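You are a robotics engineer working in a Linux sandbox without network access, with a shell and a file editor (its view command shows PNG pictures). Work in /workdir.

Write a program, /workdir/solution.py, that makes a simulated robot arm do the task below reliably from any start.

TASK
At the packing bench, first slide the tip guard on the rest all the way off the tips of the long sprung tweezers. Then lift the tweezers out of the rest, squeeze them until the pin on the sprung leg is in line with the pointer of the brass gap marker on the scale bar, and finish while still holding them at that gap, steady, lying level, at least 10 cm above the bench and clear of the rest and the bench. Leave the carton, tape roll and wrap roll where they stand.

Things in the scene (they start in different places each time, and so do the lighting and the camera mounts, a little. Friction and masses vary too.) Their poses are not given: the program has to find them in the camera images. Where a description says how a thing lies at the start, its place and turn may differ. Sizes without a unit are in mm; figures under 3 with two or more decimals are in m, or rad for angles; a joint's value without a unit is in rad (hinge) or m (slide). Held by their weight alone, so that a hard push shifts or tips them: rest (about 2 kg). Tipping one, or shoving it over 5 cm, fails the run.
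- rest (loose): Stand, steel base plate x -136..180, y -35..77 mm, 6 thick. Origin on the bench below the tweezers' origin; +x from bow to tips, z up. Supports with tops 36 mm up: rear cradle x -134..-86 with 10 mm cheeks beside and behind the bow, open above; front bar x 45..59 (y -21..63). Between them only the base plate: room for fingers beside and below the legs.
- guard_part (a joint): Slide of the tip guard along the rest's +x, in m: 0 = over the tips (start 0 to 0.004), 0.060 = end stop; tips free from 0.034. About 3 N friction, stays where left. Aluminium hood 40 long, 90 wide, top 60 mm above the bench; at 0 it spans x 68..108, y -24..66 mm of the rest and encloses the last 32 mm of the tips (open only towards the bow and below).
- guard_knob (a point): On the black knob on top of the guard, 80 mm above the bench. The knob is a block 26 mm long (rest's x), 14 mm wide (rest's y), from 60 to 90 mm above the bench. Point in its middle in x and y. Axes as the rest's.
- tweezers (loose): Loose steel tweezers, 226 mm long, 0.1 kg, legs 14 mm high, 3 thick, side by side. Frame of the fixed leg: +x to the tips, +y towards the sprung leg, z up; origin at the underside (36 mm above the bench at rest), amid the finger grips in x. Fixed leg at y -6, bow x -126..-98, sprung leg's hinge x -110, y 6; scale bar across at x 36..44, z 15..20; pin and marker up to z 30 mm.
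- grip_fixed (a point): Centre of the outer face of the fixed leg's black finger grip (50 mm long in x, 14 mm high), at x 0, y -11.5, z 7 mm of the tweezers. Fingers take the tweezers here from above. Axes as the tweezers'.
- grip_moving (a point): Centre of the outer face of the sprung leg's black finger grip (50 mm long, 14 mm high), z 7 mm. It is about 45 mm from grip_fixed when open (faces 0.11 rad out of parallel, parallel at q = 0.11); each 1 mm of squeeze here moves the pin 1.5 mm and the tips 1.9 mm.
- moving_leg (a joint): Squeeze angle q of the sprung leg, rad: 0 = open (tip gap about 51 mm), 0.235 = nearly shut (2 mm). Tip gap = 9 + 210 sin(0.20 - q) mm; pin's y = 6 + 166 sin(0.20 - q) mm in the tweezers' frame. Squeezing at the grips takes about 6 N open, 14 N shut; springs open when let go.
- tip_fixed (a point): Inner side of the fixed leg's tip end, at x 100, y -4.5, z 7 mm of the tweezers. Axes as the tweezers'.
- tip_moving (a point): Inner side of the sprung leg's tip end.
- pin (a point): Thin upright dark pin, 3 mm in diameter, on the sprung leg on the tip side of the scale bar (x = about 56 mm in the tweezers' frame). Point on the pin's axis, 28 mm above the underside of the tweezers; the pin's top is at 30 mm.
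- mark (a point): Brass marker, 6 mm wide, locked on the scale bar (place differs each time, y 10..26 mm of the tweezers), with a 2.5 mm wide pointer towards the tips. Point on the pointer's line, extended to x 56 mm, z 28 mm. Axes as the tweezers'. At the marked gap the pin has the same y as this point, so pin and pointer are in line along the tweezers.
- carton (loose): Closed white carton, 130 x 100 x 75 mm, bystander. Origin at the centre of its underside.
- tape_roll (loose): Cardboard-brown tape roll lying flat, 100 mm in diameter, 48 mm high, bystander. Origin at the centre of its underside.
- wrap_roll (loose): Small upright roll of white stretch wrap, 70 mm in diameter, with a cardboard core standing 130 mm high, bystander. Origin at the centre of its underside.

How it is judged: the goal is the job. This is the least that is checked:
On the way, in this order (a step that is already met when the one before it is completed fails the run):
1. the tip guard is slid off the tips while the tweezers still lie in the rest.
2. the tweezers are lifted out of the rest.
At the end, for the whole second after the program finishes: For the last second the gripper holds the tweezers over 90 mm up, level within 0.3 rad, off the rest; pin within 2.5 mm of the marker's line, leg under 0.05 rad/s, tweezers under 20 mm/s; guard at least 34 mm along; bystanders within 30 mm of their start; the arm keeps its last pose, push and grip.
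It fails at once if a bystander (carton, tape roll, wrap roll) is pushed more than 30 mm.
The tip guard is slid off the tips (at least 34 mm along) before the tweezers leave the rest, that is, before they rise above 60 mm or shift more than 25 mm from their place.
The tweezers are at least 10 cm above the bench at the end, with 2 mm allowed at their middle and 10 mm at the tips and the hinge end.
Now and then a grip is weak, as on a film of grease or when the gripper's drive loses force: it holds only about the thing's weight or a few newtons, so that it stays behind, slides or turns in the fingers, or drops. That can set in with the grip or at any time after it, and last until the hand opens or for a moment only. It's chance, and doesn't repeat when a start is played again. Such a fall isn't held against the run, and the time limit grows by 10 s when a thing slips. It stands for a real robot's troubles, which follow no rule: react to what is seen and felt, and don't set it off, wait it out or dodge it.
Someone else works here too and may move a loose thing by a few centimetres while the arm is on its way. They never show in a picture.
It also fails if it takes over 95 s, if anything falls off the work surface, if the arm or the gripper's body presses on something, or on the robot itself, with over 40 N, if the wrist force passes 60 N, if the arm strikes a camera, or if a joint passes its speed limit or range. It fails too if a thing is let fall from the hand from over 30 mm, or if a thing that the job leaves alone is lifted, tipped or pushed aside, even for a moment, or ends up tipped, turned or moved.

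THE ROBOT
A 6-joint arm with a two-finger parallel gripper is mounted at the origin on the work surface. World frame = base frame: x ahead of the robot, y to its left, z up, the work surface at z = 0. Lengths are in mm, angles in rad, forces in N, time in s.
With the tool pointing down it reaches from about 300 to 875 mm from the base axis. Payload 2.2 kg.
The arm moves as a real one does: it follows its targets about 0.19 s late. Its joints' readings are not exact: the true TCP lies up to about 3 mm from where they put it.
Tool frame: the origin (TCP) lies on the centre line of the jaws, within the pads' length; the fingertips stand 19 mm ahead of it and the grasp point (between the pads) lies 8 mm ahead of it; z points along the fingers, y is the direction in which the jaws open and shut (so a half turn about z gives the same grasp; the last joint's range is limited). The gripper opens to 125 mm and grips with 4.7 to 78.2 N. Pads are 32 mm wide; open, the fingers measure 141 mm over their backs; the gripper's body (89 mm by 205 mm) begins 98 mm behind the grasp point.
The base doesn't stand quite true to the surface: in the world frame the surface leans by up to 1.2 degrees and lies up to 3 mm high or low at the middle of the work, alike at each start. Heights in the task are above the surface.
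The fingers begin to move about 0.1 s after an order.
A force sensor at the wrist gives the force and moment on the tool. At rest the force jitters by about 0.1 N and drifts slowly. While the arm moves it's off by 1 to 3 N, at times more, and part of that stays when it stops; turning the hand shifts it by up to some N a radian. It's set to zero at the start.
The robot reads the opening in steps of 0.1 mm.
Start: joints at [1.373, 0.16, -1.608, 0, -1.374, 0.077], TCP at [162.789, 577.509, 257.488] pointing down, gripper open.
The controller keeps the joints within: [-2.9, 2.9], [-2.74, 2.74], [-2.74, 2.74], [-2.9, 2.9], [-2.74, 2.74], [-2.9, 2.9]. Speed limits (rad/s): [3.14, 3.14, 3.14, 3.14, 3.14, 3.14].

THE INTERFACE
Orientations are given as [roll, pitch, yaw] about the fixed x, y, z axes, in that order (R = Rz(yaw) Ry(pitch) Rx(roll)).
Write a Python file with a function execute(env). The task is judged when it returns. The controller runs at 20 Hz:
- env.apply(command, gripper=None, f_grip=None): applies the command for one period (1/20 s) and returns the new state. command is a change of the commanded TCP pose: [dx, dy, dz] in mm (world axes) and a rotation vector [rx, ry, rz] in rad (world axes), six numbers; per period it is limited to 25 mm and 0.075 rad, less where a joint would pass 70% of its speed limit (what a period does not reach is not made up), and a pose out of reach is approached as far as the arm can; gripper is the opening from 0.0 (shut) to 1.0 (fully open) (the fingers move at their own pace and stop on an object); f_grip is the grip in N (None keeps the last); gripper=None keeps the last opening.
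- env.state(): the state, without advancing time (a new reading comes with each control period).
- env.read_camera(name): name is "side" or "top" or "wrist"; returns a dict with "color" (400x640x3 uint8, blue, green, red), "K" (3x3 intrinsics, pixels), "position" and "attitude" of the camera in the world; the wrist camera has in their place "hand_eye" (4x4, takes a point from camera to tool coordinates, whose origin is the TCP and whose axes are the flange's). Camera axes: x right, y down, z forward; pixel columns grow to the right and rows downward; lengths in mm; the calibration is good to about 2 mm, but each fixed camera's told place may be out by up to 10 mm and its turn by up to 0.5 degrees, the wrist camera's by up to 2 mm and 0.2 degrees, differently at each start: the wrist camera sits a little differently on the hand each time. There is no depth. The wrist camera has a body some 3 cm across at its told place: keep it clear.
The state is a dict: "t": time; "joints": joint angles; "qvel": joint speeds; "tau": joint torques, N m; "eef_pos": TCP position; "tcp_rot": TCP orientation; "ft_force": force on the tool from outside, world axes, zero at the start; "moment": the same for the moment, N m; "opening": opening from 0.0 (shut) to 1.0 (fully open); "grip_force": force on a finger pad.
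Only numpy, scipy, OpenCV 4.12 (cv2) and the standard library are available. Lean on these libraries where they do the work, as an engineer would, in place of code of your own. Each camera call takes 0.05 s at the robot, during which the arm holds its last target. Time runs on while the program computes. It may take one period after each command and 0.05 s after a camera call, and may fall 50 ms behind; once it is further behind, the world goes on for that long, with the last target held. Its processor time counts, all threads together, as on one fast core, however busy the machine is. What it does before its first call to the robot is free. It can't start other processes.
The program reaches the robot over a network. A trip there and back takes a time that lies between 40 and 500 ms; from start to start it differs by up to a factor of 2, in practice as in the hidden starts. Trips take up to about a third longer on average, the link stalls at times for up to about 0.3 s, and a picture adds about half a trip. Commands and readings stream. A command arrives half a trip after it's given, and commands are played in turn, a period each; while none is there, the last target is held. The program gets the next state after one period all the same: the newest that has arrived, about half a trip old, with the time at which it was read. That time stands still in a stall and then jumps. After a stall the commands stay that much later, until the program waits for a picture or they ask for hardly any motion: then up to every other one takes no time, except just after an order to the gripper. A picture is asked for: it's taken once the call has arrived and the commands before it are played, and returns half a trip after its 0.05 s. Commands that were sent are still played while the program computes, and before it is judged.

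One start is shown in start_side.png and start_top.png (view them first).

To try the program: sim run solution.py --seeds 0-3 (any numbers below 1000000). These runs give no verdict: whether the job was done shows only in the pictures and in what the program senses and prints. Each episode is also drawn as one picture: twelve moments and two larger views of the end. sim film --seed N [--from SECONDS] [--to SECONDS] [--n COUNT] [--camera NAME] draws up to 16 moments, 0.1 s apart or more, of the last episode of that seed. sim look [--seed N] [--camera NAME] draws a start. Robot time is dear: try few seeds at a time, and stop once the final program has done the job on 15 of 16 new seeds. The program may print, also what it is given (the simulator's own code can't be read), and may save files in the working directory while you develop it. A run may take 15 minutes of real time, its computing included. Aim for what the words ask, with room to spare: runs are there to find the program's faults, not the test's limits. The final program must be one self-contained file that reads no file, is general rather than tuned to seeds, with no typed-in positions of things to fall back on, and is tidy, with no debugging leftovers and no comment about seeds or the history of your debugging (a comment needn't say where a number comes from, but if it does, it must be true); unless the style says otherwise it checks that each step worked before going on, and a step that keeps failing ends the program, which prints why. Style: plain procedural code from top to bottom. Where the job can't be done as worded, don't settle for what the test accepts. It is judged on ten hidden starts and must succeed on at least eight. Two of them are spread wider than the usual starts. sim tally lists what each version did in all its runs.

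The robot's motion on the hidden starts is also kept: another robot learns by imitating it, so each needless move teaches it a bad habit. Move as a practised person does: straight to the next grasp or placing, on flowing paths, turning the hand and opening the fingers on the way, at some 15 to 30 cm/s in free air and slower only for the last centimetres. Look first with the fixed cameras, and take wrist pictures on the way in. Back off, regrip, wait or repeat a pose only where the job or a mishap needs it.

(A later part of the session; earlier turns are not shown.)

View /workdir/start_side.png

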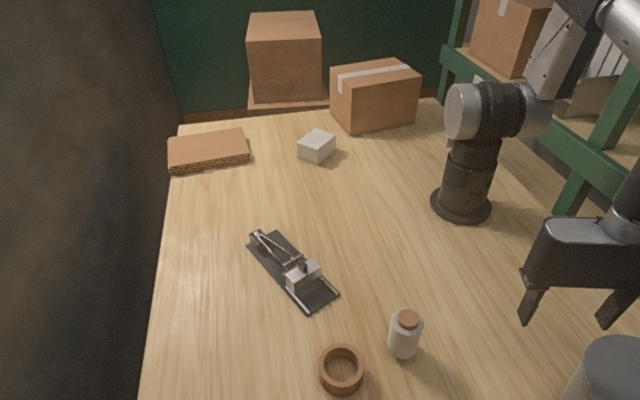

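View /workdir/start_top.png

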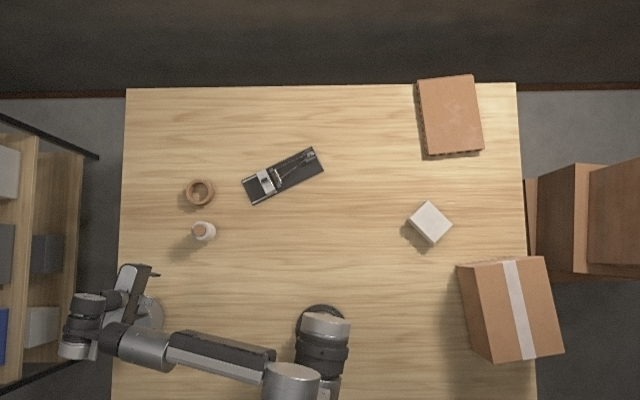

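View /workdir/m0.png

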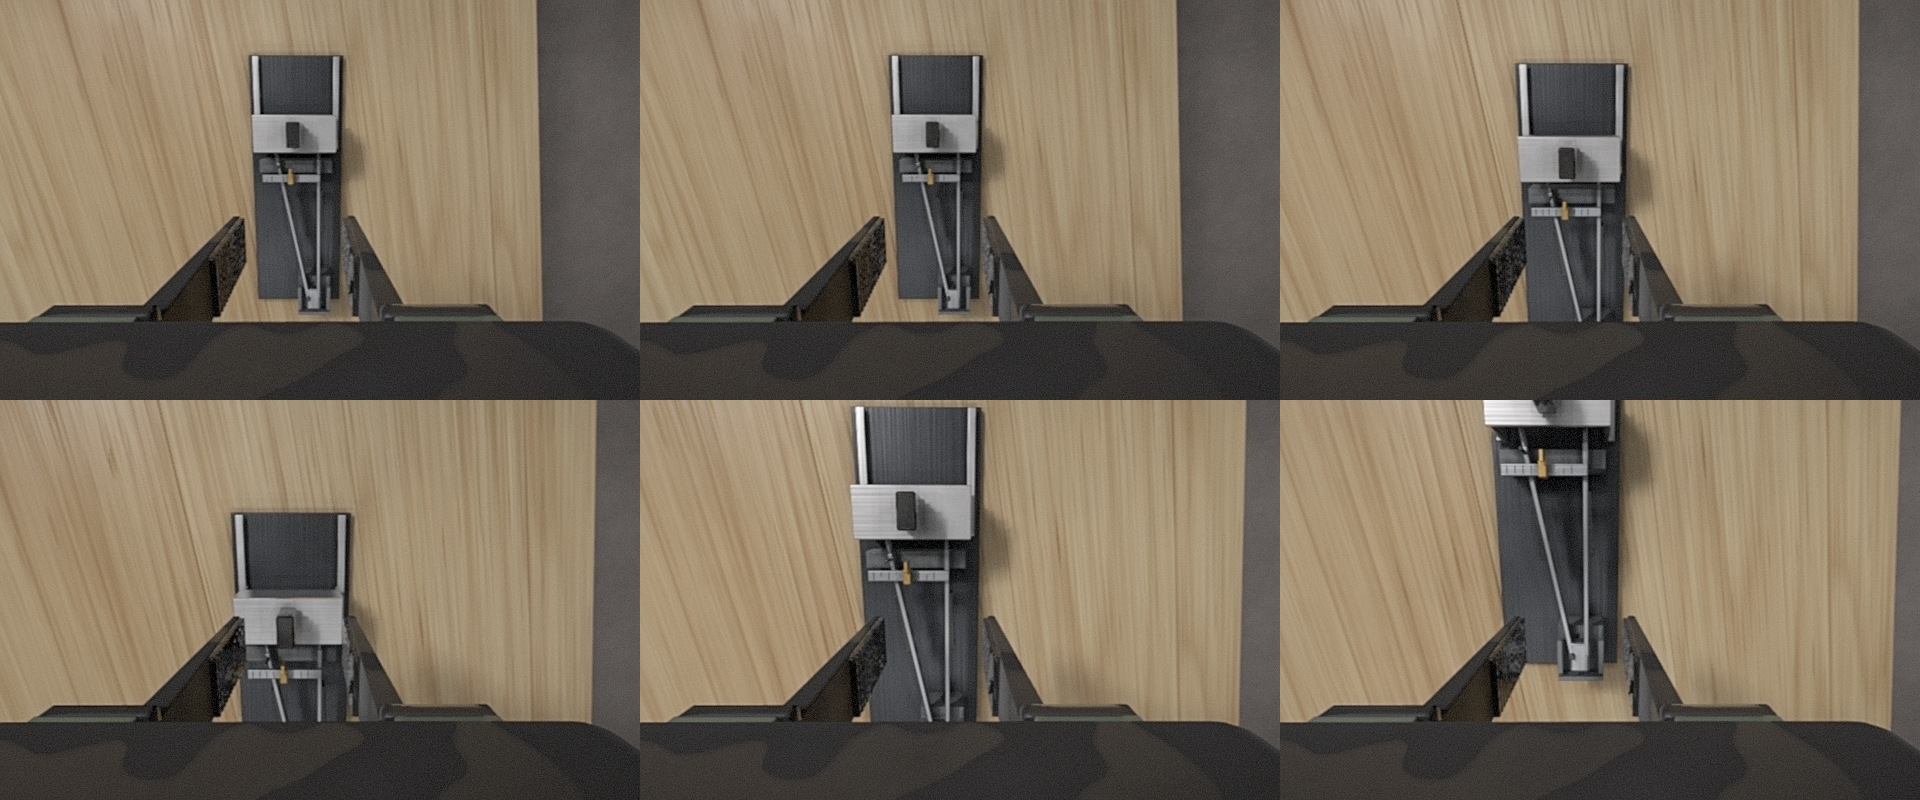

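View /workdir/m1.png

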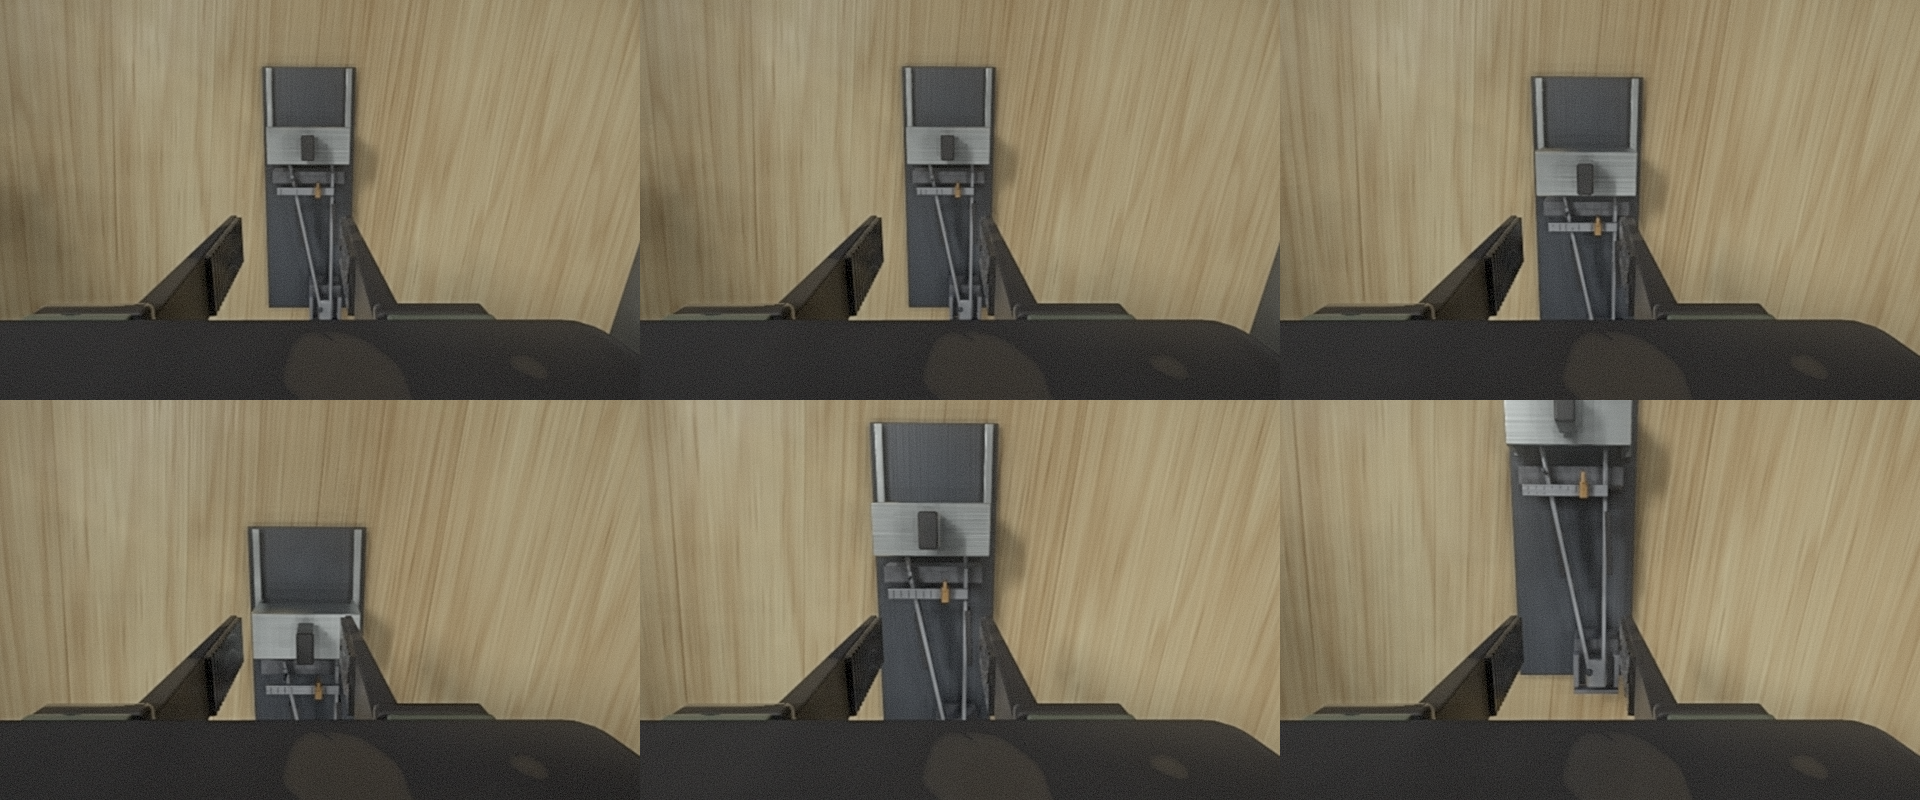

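```bash
cd /workdir; python3 -c "
import cv2,numpy as np
a=[cv2.resize(cv2.imread(f'd/{n}.png')[0:330,190+o:370+o],None,fx=3.5,fy=3.5,interpolation=cv2.INTER_CUBIC) for n,o in (('0_d',0),('0_e',0),('1_e',20))]
cv2.imwrite('m.png',(255*(np.hstack(a)/255)**.7).astype(np.uint8))"
```

View /workdir/m.png

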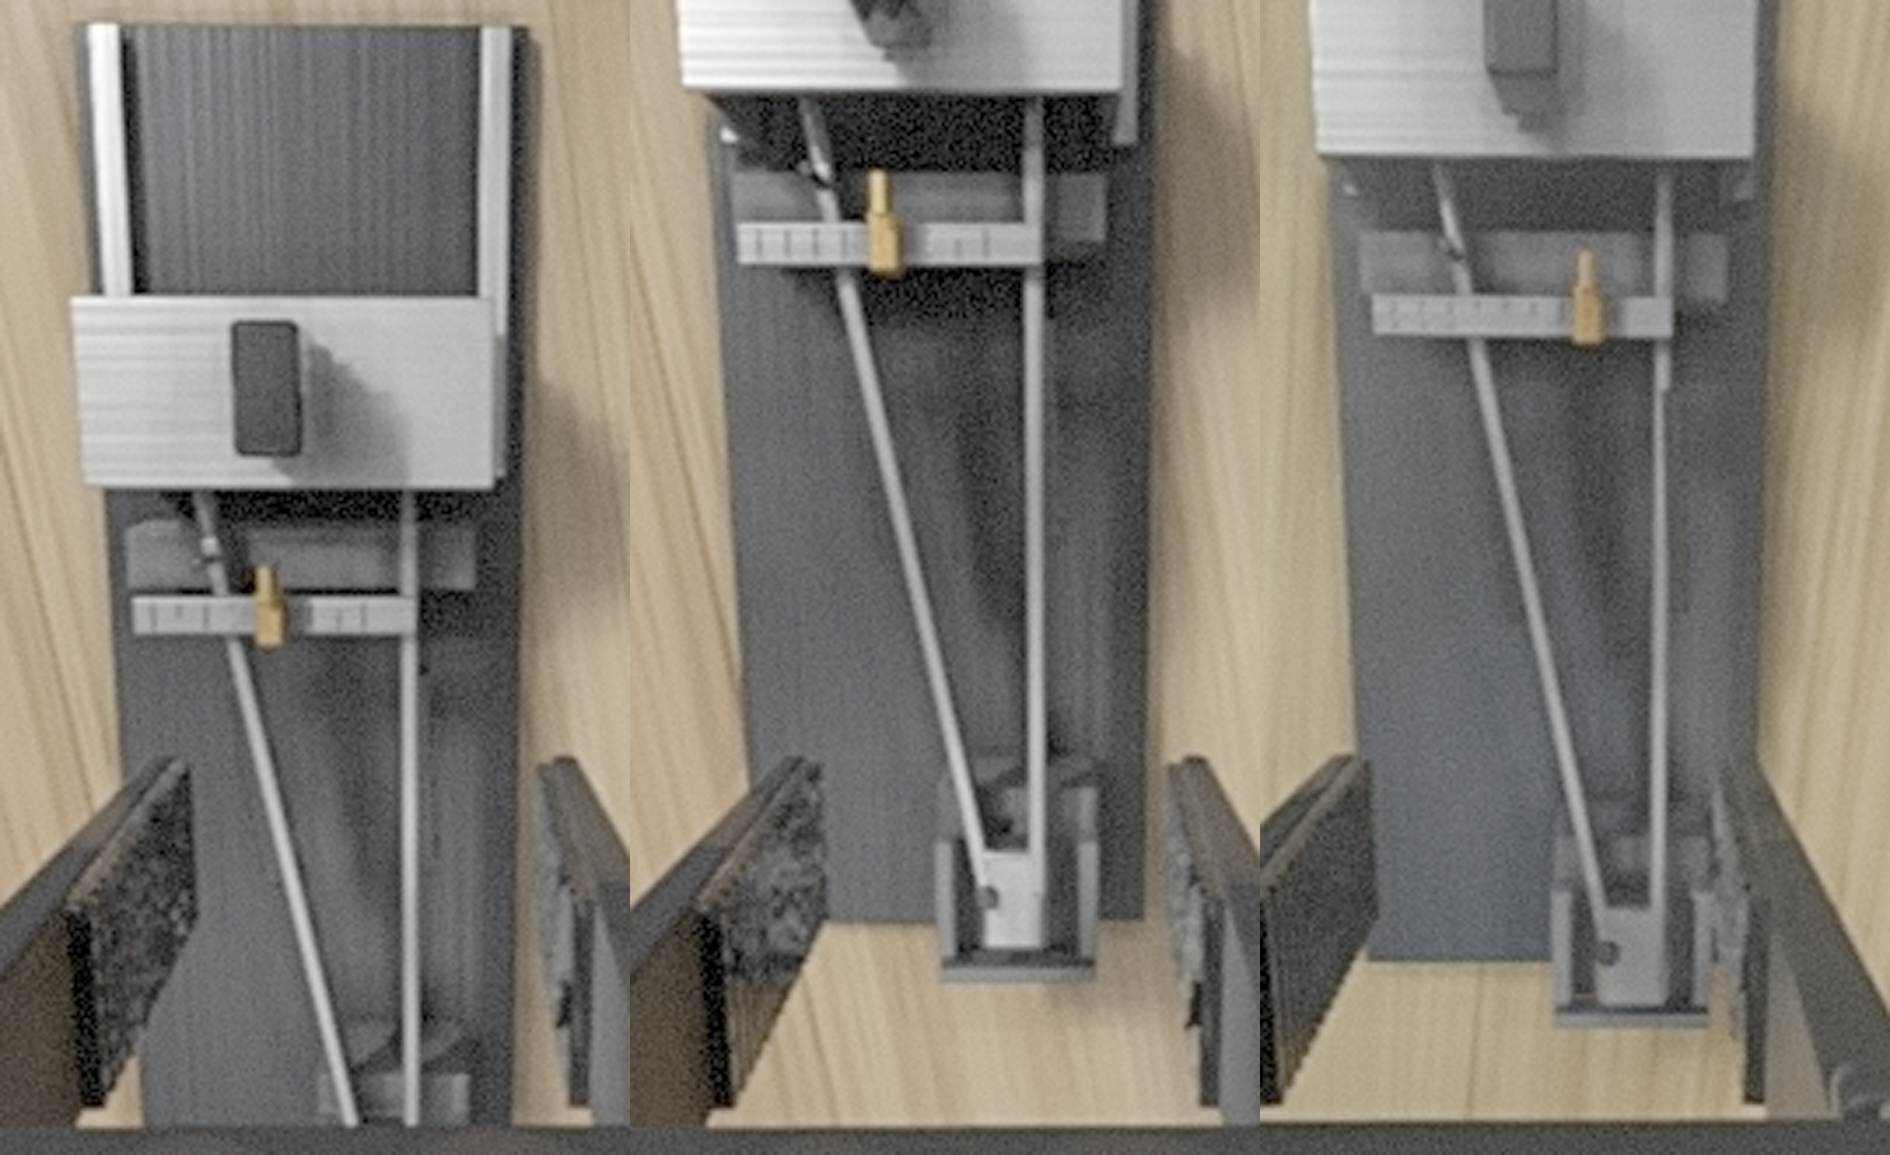

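```bash
cd /workdir; cat > rect.py <<'E'
import pickle,glob,cv2,numpy as np
from scipy.spatial.transform import Rotation as Rot
out=[]
for j,f in enumerate(sorted(glob.glob('d/p1_*'))):
    log,pics,o,a=pickle.load(open(f,'rb'))
    for tag,n,c,s0,s1 in pics:
        if tag not in('d','e'): continue
        T=np.eye(4);T[:3,:3]=Rot.from_euler('xyz',s1['tcp_rot']).as_matrix();T[:3,3]=s1['eef_pos'];T=T@c['hand_eye']
        Rr=Rot.from_euler('z',a).as_matrix();S=.25
        A=np.c_[Rr@[0,-S,0],Rr@[-S,0,0],o+Rr@[130,85,53]-T[:3,3]]
        im=cv2.warpPerspective(c['color'],c['K']@T[:3,:3].T@A,(480,1120),flags=cv2.INTER_CUBIC|cv2.WARP_INVERSE_MAP)
        out.append(im)
cv2.imwrite('m.png',np.hstack(out))
E
python3 rect.py; for s in $(seq 100 139); do sim look --seed $s --camera top; done | tail -1
```

View /workdir/m.png

```text
picture: /workdir/pics/look_59.png
```

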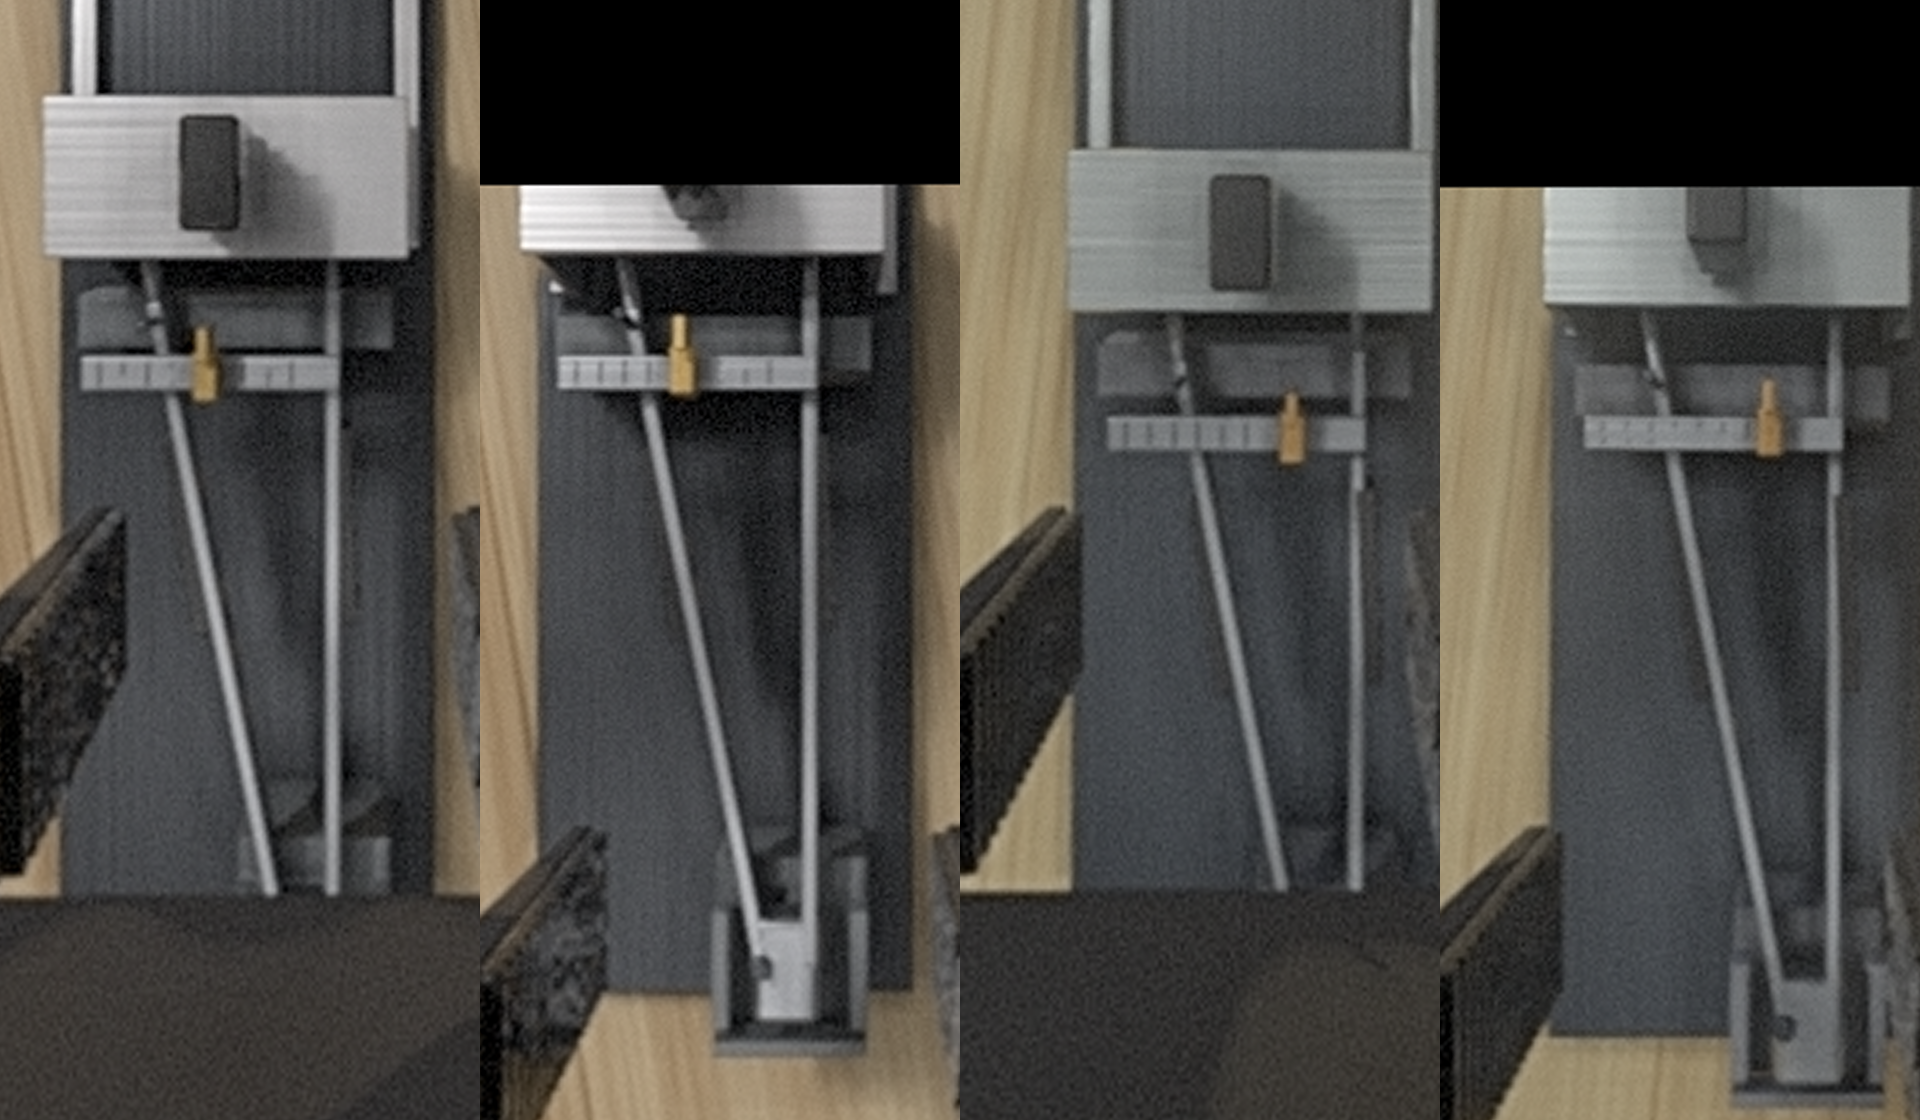

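```bash
cd /workdir; cat > vis.py <<'E'
import cv2
import numpy as np
from scipy.interpolate import BPoly
from scipy.optimize import least_squares
from scipy.spatial.transform import Rotation

cv2.setNumThreads(1)

STROKE = 125.0
PLATE_X, PLATE_Y, PLATE_TOP = (-136.0, 180.0), (-35.0, 77.0), 6.0
SEAT_Z = 36.0
HOOD_X, HOOD_Y, HOOD_TOP = (68.0, 108.0), (-24.0, 66.0), 60.0
KNOB_X, KNOB_Y, KNOB_TOP, KNOB_WIDTH = 88.0, 21.0, 90.0, 14.0
LEG_TOP, FIXED_LEG_Y, HINGE, OPEN_ANGLE, PIN_RADIUS = 14.0, -6.0, (-110.0, 6.0), 0.20, 166.0
BAR_X, BAR_Y, BAR_TOP = (36.0, 44.0), (-7.5, 56.0), 20.0


def pose(position=(0, 0, 0), rpy=(0, 0, 0)):
    T = np.eye(4)
    T[:3, :3] = Rotation.from_euler("xyz", rpy).as_matrix()
    T[:3, 3] = position
    return T


def place(T, points):
    return np.asarray(points, float) @ T[:3, :3].T + T[:3, 3]


def yaw_of(T):
    return np.arctan2(T[1, 0], T[0, 0])


def tool_pose(state):
    return pose(state["eef_pos"], state["tcp_rot"])


def project(view, points):
    p = place(view["from_world"], points) @ view["K"].T
    return p[..., :2] / p[..., 2:]


def sample(image, pixels):
    pixels = np.asarray(pixels, np.float32)
    flat = pixels.reshape(-1, pixels.shape[-2], 2)
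    return cv2.remap(image, flat, None, cv2.INTER_LINEAR).reshape(pixels.shape[:-1])


def make_view(shot, state):
    blue, green, red = cv2.split(cv2.GaussianBlur(shot["color"].astype(np.float32), (0, 0), 0.7))
    light = (blue + green + red) / 3
    warm = red - blue
    seen = np.zeros(light.shape, np.float32)
    seen[3:-3, 3:-3] = 1
    view = {"K": shot["K"], "light": light, "warm": warm, "seen": seen,
            "tint": warm / (red + blue + 10),
            "steel": light - 1.2 * np.maximum(cv2.GaussianBlur(warm, (0, 0), 1.0), 0)}
    if "hand_eye" not in shot:
        view["from_world"] = np.linalg.inv(pose(shot["position"], shot["attitude"]))
        return view
    tool = view["tool"] = tool_pose(state)
    view["from_world"] = np.linalg.inv(tool @ shot["hand_eye"])
    seen[int(project(view, place(tool, (14, 0, -90)))[1]):] = 0
    inner = state["opening"] * STROKE / 2
    for side in (-1, 1):
        corners = [(x, side * (inner + y), z) for x in (-19, 19)
                   for y, z in ((-2, 21), (11, 21), (-2, -70), (22, -70))]
        outline = cv2.convexHull(project(view, place(tool, corners)).astype(np.int32))
        cv2.fillConvexPoly(seen, outline, 0)
    return view


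def match_flat(view, image, centre, reach, cell, draw, yaws):
    """Best (score, pose) of a flat pattern in the level plane through centre, within reach of it."""
    half = int(200 / cell)
    size = half + int(reach / cell)
    to_world = np.array([[cell, 0, centre[0] - size * cell], [0, cell, centre[1] - size * cell],
                         [0, 0, centre[2]], [0, 0, 1]])
    ground = cv2.warpPerspective(image * view["seen"], view["K"] @ view["from_world"][:3] @ to_world,
                                 (2 * size + 1,) * 2, flags=cv2.INTER_LINEAR | cv2.WARP_INVERSE_MAP)
    axis = np.arange(-half, half + 1) * cell
    pattern = draw(*np.meshgrid(axis, axis)).astype(np.float32)
    pattern /= np.abs(pattern).sum()
    best = (-np.inf, None)
    for yaw in yaws:
        turn = cv2.getRotationMatrix2D((half, half), -np.degrees(yaw), 1)
        scores = cv2.matchTemplate(ground, cv2.warpAffine(pattern, turn, pattern.shape), cv2.TM_CCORR)
        _, score, _, (col, row) = cv2.minMaxLoc(scores)
        if score > best[0]:
            best = (score, pose((to_world @ (col + half, row + half, 1))[:3], (0, 0, yaw)))
    return best


def edge(start, end, uphill, channel, spacing=4.0):
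    """Rows of (point, direction in which the channel rises, channel) along a straight edge."""
    count = max(int(np.linalg.norm(np.subtract(end, start)) / spacing), 2) + 1
    return np.c_[np.linspace(start, end, count), np.tile((*uphill, 0, channel), (count, 1))]


LIGHT, WARM, STEEL = 0, 1, 2


def fit_edges(view, edges_at, T0, joint0, spread, searches):
    """Fit a pose and one joint value so that the model's edges lie on those of the picture."""
    def unpack(x):
        x = x * spread
        return T0 @ pose(x[:3], x[3:6]), joint0 + x[6]

    def model_pixels(x, offset=0.0):
        T, joint = unpack(x)
        rows = edges_at(joint)
        return project(view, place(T, rows[:, :3] + offset * rows[:, 3:6]))

    def misfit(x):
        return np.sum((model_pixels(x)[used] - found) * normal[used], axis=1)

    channel = edges_at(joint0)[:, 6].astype(int)
    x = np.zeros(7)
    for search in searches:
        pixels = model_pixels(x)
        normal = model_pixels(x, 0.5) - pixels
        normal /= np.linalg.norm(normal, axis=1, keepdims=True)
        steps = np.arange(-search - 1, search + 1.01, 0.5)
        rays = pixels[:, None] + steps[:, None] * normal[:, None]
        along = normal[:, None, ::-1] * (1, -1)
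        profile = np.zeros(rays.shape[:2])
        for index, name in enumerate(("light", "warm", "steel")):
            mine = channel == index
            if mine.any():
                profile[mine] = np.mean([sample(view[name], rays[mine] + k * along[mine])
                                         for k in (-2, -1, 0, 1, 2)], axis=0)
        slope = profile[:, 3:] - profile[:, :-3]
        middles = steps[:-3] + 0.75
        peak = 1 + np.argmax((slope * np.exp(-0.5 * (middles / search) ** 2))[:, 1:-1], axis=1)
        before, top, after = (slope[np.arange(len(peak)), peak + k] for k in (-1, 0, 1))
        shift = middles[peak] + 0.25 * np.clip((after - before) / np.maximum(2 * top - before - after, 1e-6), -1, 1)
        visible = sample(view["seen"], rays).min(axis=1) > 0.99
        used = visible & (top > 3.0)
        if used.sum() < 20:
            return T0, joint0, 0.0
        found = (pixels + shift[:, None] * normal)[used]
        scale = 0.25 * search
        x = least_squares(lambda x: np.r_[misfit(x), 0.1 * scale * x] , x, loss="cauchy", f_scale=scale,
                          max_nfev=8, ftol=1e-3).x
    if 'dbg' in view: view['dbg'].append((model_pixels(x)[visible], found, misfit(x)))
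    return *unpack(x), np.sum(np.abs(misfit(x)) < 1.0) / visible.sum()


def rest_edges(slide):
    (x0, x1), (y0, y1), z = PLATE_X, PLATE_Y, PLATE_TOP
    knob = KNOB_X + slide
    return np.vstack([
        edge((x0 + 4, y0, z), (x1 - 4, y0, z), (0, -1), WARM, 8),
        edge((x0 + 4, y1, z), (x1 - 4, y1, z), (0, 1), WARM, 8),
        edge((x1, y0 + 4, z), (x1, y1 - 4, z), (1, 0), WARM, 6),
        edge((x0, 35, z), (x0, y1 - 4, z), (-1, 0), WARM, 6),
        edge((HOOD_X[0] + slide, -18, HOOD_TOP), (HOOD_X[0] + slide, 60, HOOD_TOP), (1, 0), LIGHT, 5),
        edge((HOOD_X[1] + slide, -8, HOOD_TOP), (HOOD_X[1] + slide, 50, HOOD_TOP), (-1, 0), LIGHT, 8),
        *(edge((knob - 9.1, KNOB_Y + side * 7, KNOB_TOP), (knob + 9.1, KNOB_Y + side * 7, KNOB_TOP), (0, side), LIGHT, 3)
          for side in (-1, 1))])


def plate_pattern(x, y):
    outside = np.maximum(np.abs(x) - np.ptp(PLATE_X) / 2, np.abs(y) - np.ptp(PLATE_Y) / 2)
    inner, rim = outside < 0, (outside >= 0) & (outside < 25)
    return inner / inner.sum() - rim / rim.sum()


def hood_brightness(view, rest, slides):
    spots = np.array([(x, y, HOOD_TOP) for x in np.linspace(HOOD_X[0] + 2, HOOD_X[1] - 2, 10)
                      for y in (-10, -4, 2, 40, 46, 52)])
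    spots = spots + np.outer(slides, (1, 0, 0))[:, None]
    return sample(view["light"], project(view, place(rest, spots))).mean(axis=1)


def spot_rest(view, centre, reach, cell, yaws):
    wood = np.percentile(view["tint"][view["seen"] > 0], 75)
    grey = np.clip(2 - 4 * view["tint"] / wood, -1, 1)
    score, plate = match_flat(view, grey, (*centre[:2], PLATE_TOP), reach, cell, plate_pattern, yaws)
    corner = pose((-np.mean(PLATE_X), -np.mean(PLATE_Y), -PLATE_TOP))
    return score, [plate @ pose(rpy=(0, 0, turn)) @ corner for turn in (0, np.pi)]


def rest_from_top(view):
    score, both = spot_rest(view, (560, 0), 380, 8, np.arange(0, np.pi, 0.1))
    score, both = spot_rest(view, place(both[0], (np.mean(PLATE_X), np.mean(PLATE_Y), 0)), 16, 4, yaw_of(both[0]) + np.arange(-0.1, 0.11, 0.025))
    b=[hood_brightness(view, rest, np.arange(0, 61, 10)).max() for rest in both]
    return score, both[np.argmax(b)], b


def rest_from_wrist(view, guess):
    middle = place(guess, (np.mean(PLATE_X), np.mean(PLATE_Y), 0))
    score, (rest, _) = spot_rest(view, middle, 80, 4, yaw_of(guess) + np.arange(-0.4, 0.41, 0.04))
    slides = np.arange(-8, 68.0)
    slide = slides[np.argmax(hood_brightness(view, rest, slides))]
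    return fit_edges(view, rest_edges, rest, slide, np.array([10, 10, 6, 0.02, 0.02, 0.05, 5]), (8, 4, 2, 2))


def tweezer_edges(q):
    along = np.array([np.cos(OPEN_ANGLE - q), np.sin(OPEN_ANGLE - q), 0])
    rows = []
    for root, direction in (((HINGE[0], FIXED_LEG_Y, LEG_TOP), np.array([1.0, 0, 0])), ((*HINGE, LEG_TOP), along)):
        across = np.array([-direction[1], direction[0], 0])
        for near, far in ((20.1, 138), (176.1, 206)):
            for side in (-1, 1):
                start, end = (root + d * direction + 1.5 * side * across for d in (near, far))
                rows.append(edge(start, end, -side * across[:2], STEEL))
        rows.append(edge(root + 210 * direction - 0.3 * across, root + 210 * direction + 0.3 * across, -direction[:2], STEEL))
    (x0, x1), (y0, y1), z = BAR_X, BAR_Y, BAR_TOP
    rows += [edge((x0, y0 + 5, z), (x0, y1 - 2, z), (1, 0), STEEL, 3),
             edge((x1, y0 + 5, z), (x1, y1 - 2, z), (-1, 0), STEEL, 3),
             edge((x0 + 2, y1, z), (x1 - 2, y1, z), (0, -1), STEEL, 0.8),
             edge((x0 + 2, y0, z), (x1 - 2, y0, z), (0, 1), STEEL, 0.8),
             edge((-126, -5, LEG_TOP), (-126, 5, LEG_TOP), (1, 0), STEEL, 2)]
    return np.vstack(rows)


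def tweezer_pattern(x, y):
    sprung = HINGE[1] + (x - HINGE[0]) * np.tan(OPEN_ANGLE)
    legs = (np.minimum(np.abs(y - FIXED_LEG_Y), np.abs(y - sprung)) < 2.1) & (x > -126) & (x < 100)
    bar = (np.abs(x - np.mean(BAR_X)) < 4.1) & (y > BAR_Y[0]) & (y < BAR_Y[1])
    shape = (legs | bar).astype(np.float32)
    return shape - cv2.GaussianBlur(shape, (0, 0), 2.5)


def tweezers_from_wrist(view, guess, reach, turn):
    ridges = cv2.morphologyEx(view["steel"], cv2.MORPH_TOPHAT, np.ones((17, 17)))
    score, top = match_flat(view, np.minimum(ridges, 50), place(guess, (0, 0, LEG_TOP)), reach, 2, tweezer_pattern,
                        yaw_of(guess) + np.arange(-turn, turn + 0.001, 0.025))
    return fit_edges(view, tweezer_edges, top @ pose((0, 0, -LEG_TOP)), 0.0, np.array([5, 5, 5, 0.02, 0.02, 0.05, 0.001]), (5, 3, 2, 2))
E
cat > t1.py <<'E'
from vis import *
import pickle,glob,time
np.set_printoptions(precision=3,suppress=True,linewidth=170)
def P(T): return np.r_[T[:3,3],Rotation.from_matrix(T[:3,:3]).as_euler('xyz')]
def draw(c,v):
    im=cv2.resize((c['color']*(0.6+0.4*v['seen'][...,None])).astype(np.uint8),None,fx=3,fy=3,interpolation=cv2.INTER_CUBIC)
    for m,f,r in v['dbg']:
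        for p in m: cv2.circle(im,tuple(np.round(p*3+1).astype(int)),1,(0,255,0),-1)
        for p,e in zip(f,r):
            if abs(e)>1: cv2.circle(im,tuple(np.round(p*3+1).astype(int)),2,(0,0,255),-1)
    return im
if __name__=='__main__':
  out=[]
  for j,f in enumerate(sorted(glob.glob('d/p1_*'))):
    log,pics,o,a=pickle.load(open(f,'rb'))
    for tag,n,c,s0,s1 in pics:
        t=time.time();v=make_view(c,s1);v['dbg']=[]
        if tag=='top': sc,g,b=rest_from_top(v);print(sc,P(g),b,time.time()-t); top=c
        if n=='wrist':
            T,s,q=rest_from_wrist(v,g);t1=time.time();print(tag,P(T),round(s,2),round(q,2),place(T,(88+s,21,80)),round(t1-t,3))
            W,s,q=tweezers_from_wrist(v,T@pose((0,0,36)),16,.1);print('    tw',P(W),round(s,3),round(q,2),round(time.time()-t1,3))
            if tag in('b','d'): out.append(draw(c,v)[:1000,680:1160])
  cv2.imwrite('m.png',np.hstack(out))
  r=[]
  for i in range(8,60):
    top['color']=cv2.imread(f'pics/look_{i}.png');sc,g,b=rest_from_top(make_view(top,None));r.append((sc,*P(g)[[0,1,5]],max(b),min(b)))
  r=np.array(r);print(r.min(0),r.max(0));print(np.sort(r[:,3]-np.arctan2(r[:,2],r[:,1])), np.sort(r[:,4]/r[:,5]))
E
python3 t1.py
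```

View /workdir/m.png

```text
0.8395264744758606 [684.955  34.751   0.      0.      0.      1.4  ] [np.float32(161.16531), np.float32(80.02694)] 0.0641632080078125
a0 [682.807  33.996  -4.22    0.006  -0.007   1.411] 3.63 1.0 [677.006 127.144  76.571] 0.105
    tw [682.809  38.476  38.545   0.017  -0.035   1.408] 0.002 0.86 0.145
a1 [680.523  35.142  -4.987   0.006  -0.001   1.41 ] 3.17 1.0 [674.774 128.306  75.264] 0.109
    tw [680.467  39.224  37.844   0.023  -0.034   1.406] 0.002 0.86 0.173
a2 [680.487  35.219  -4.819   0.008  -0.003   1.41 ] 3.34 1.0 [674.927 128.413  75.604] 0.111
    tw [680.457  39.412  37.727   0.018  -0.031   1.407] 0.002 0.86 0.207
b [680.48   35.242  -4.784   0.008  -0.003   1.41 ] 3.34 0.93 [674.997 128.443  75.64 ] 0.093
    tw [680.423  38.767  36.078   0.017  -0.001   1.409] 0.002 0.83 0.155
c [681.045  35.147  -4.642   0.007  -0.      1.41 ] 2.92 0.96 [675.413 128.163  75.511] 0.109
    tw [681.186  39.73   34.95    0.008  -0.029   1.406] -0.001 0.76 0.18
d [682.181  46.589  -5.307   0.007  -0.013   1.408] -7.89 0.89 [674.834 127.938  75.849] 0.144
    tw [679.655  37.621  34.14    0.046   0.009   1.411] 0.001 0.86 0.168
e [680.802  41.566 -15.632   0.015   0.001   1.406] -23.4 0.49 [671.852 108.659  64.573] 0.142
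    tw [679.357  37.753  34.542   0.021  -0.04    1.407] 0.0 0.92 0.199
0.8664290308952332 [530.675  19.731   0.      0.      0.      1.65 ] [np.float32(127.854805), np.float32(81.099464)] 0.04566693305969238
a0 [546.676   2.252  -5.081   0.005   0.002   1.678] 2.48 1.0 [516.467  90.163  74.832] 0.113
    tw [546.206   3.81   35.712   0.02   -0.026   1.676] 0.003 0.84 0.159
a1 [544.975   3.028  -4.851   0.006   0.002   1.675] 2.81 1.0 [515.043  91.338  75.105] 0.121
    tw [544.63    4.115  35.191   0.017  -0.017   1.673] 0.002 0.86 0.153
a2 [544.853   3.213  -4.756   0.005   0.      1.675] 2.75 1.0 [514.943  91.331  75.35 ] 0.109
    tw [544.573   4.354  35.353   0.016  -0.014   1.674] 0.002 0.87 0.172
b [544.343   3.033  -7.125   0.005  -0.019   1.671] 3.76 1.0 [514.794  90.727  74.713] 0.114
    tw [544.573   4.021  35.3     0.007   0.004   1.676] 0.003 0.78 0.15
c [544.638   3.166  -7.534   0.008  -0.02    1.671] 3.0 0.98 [515.366  90.029  74.445] 0.097
    tw [545.275   1.543  35.045  -0.003   0.066   1.678] 0.003 0.76 0.145
d [544.34    2.7    -4.425   0.005  -0.007   1.673] 3.44 0.96 [514.541  91.027  76.279] 0.094
    tw [544.237   3.582  35.108   0.027   0.006   1.675] 0.002 0.84 0.145
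e [543.776   2.932  -3.71    0.005  -0.009   1.675] -8.97 0.76 [515.14   78.664  77.108] 0.117
    tw [542.712   2.84   33.731   0.09   -0.014   1.676] 0.002 0.86 0.127
[   0.531  416.992 -240.114    0.75   128.022   71.451] [  0.901 676.319 187.658   2.5   224.361 113.496]
[0.762 0.887 0.888 0.909 1.01  1.059 1.143 1.242 1.246 1.248 1.289 1.298 1.352 1.368 1.372 1.386 1.395 1.421 1.425 1.442 1.45  1.514 1.523 1.578 1.611 1.613 1.627 1.653
 1.668 1.691 1.696 1.71  1.712 1.721 1.737 1.744 1.788 1.833 1.888 1.9   1.907 1.914 2.015 2.023 2.044 2.054 2.112 2.122 2.145 2.148 2.149 2.291] [1.431 1.431 1.435 1.548 1.574 1.579 1.586 1.597 1.606 1.612 1.641 1.653 1.656 1.699 1.705 1.711 1.715 1.73  1.736 1.742 1.761 1.764 1.765 1.768 1.77  1.784 1.793 1.813
 1.814 1.817 1.824 1.872 1.881 1.881 1.9   1.905 1.96  1.977 1.982 1.987 2.008 2.041 2.082 2.105 2.156 2.191 2.197 2.202 2.227 2.313 2.334 2.52 ]
```

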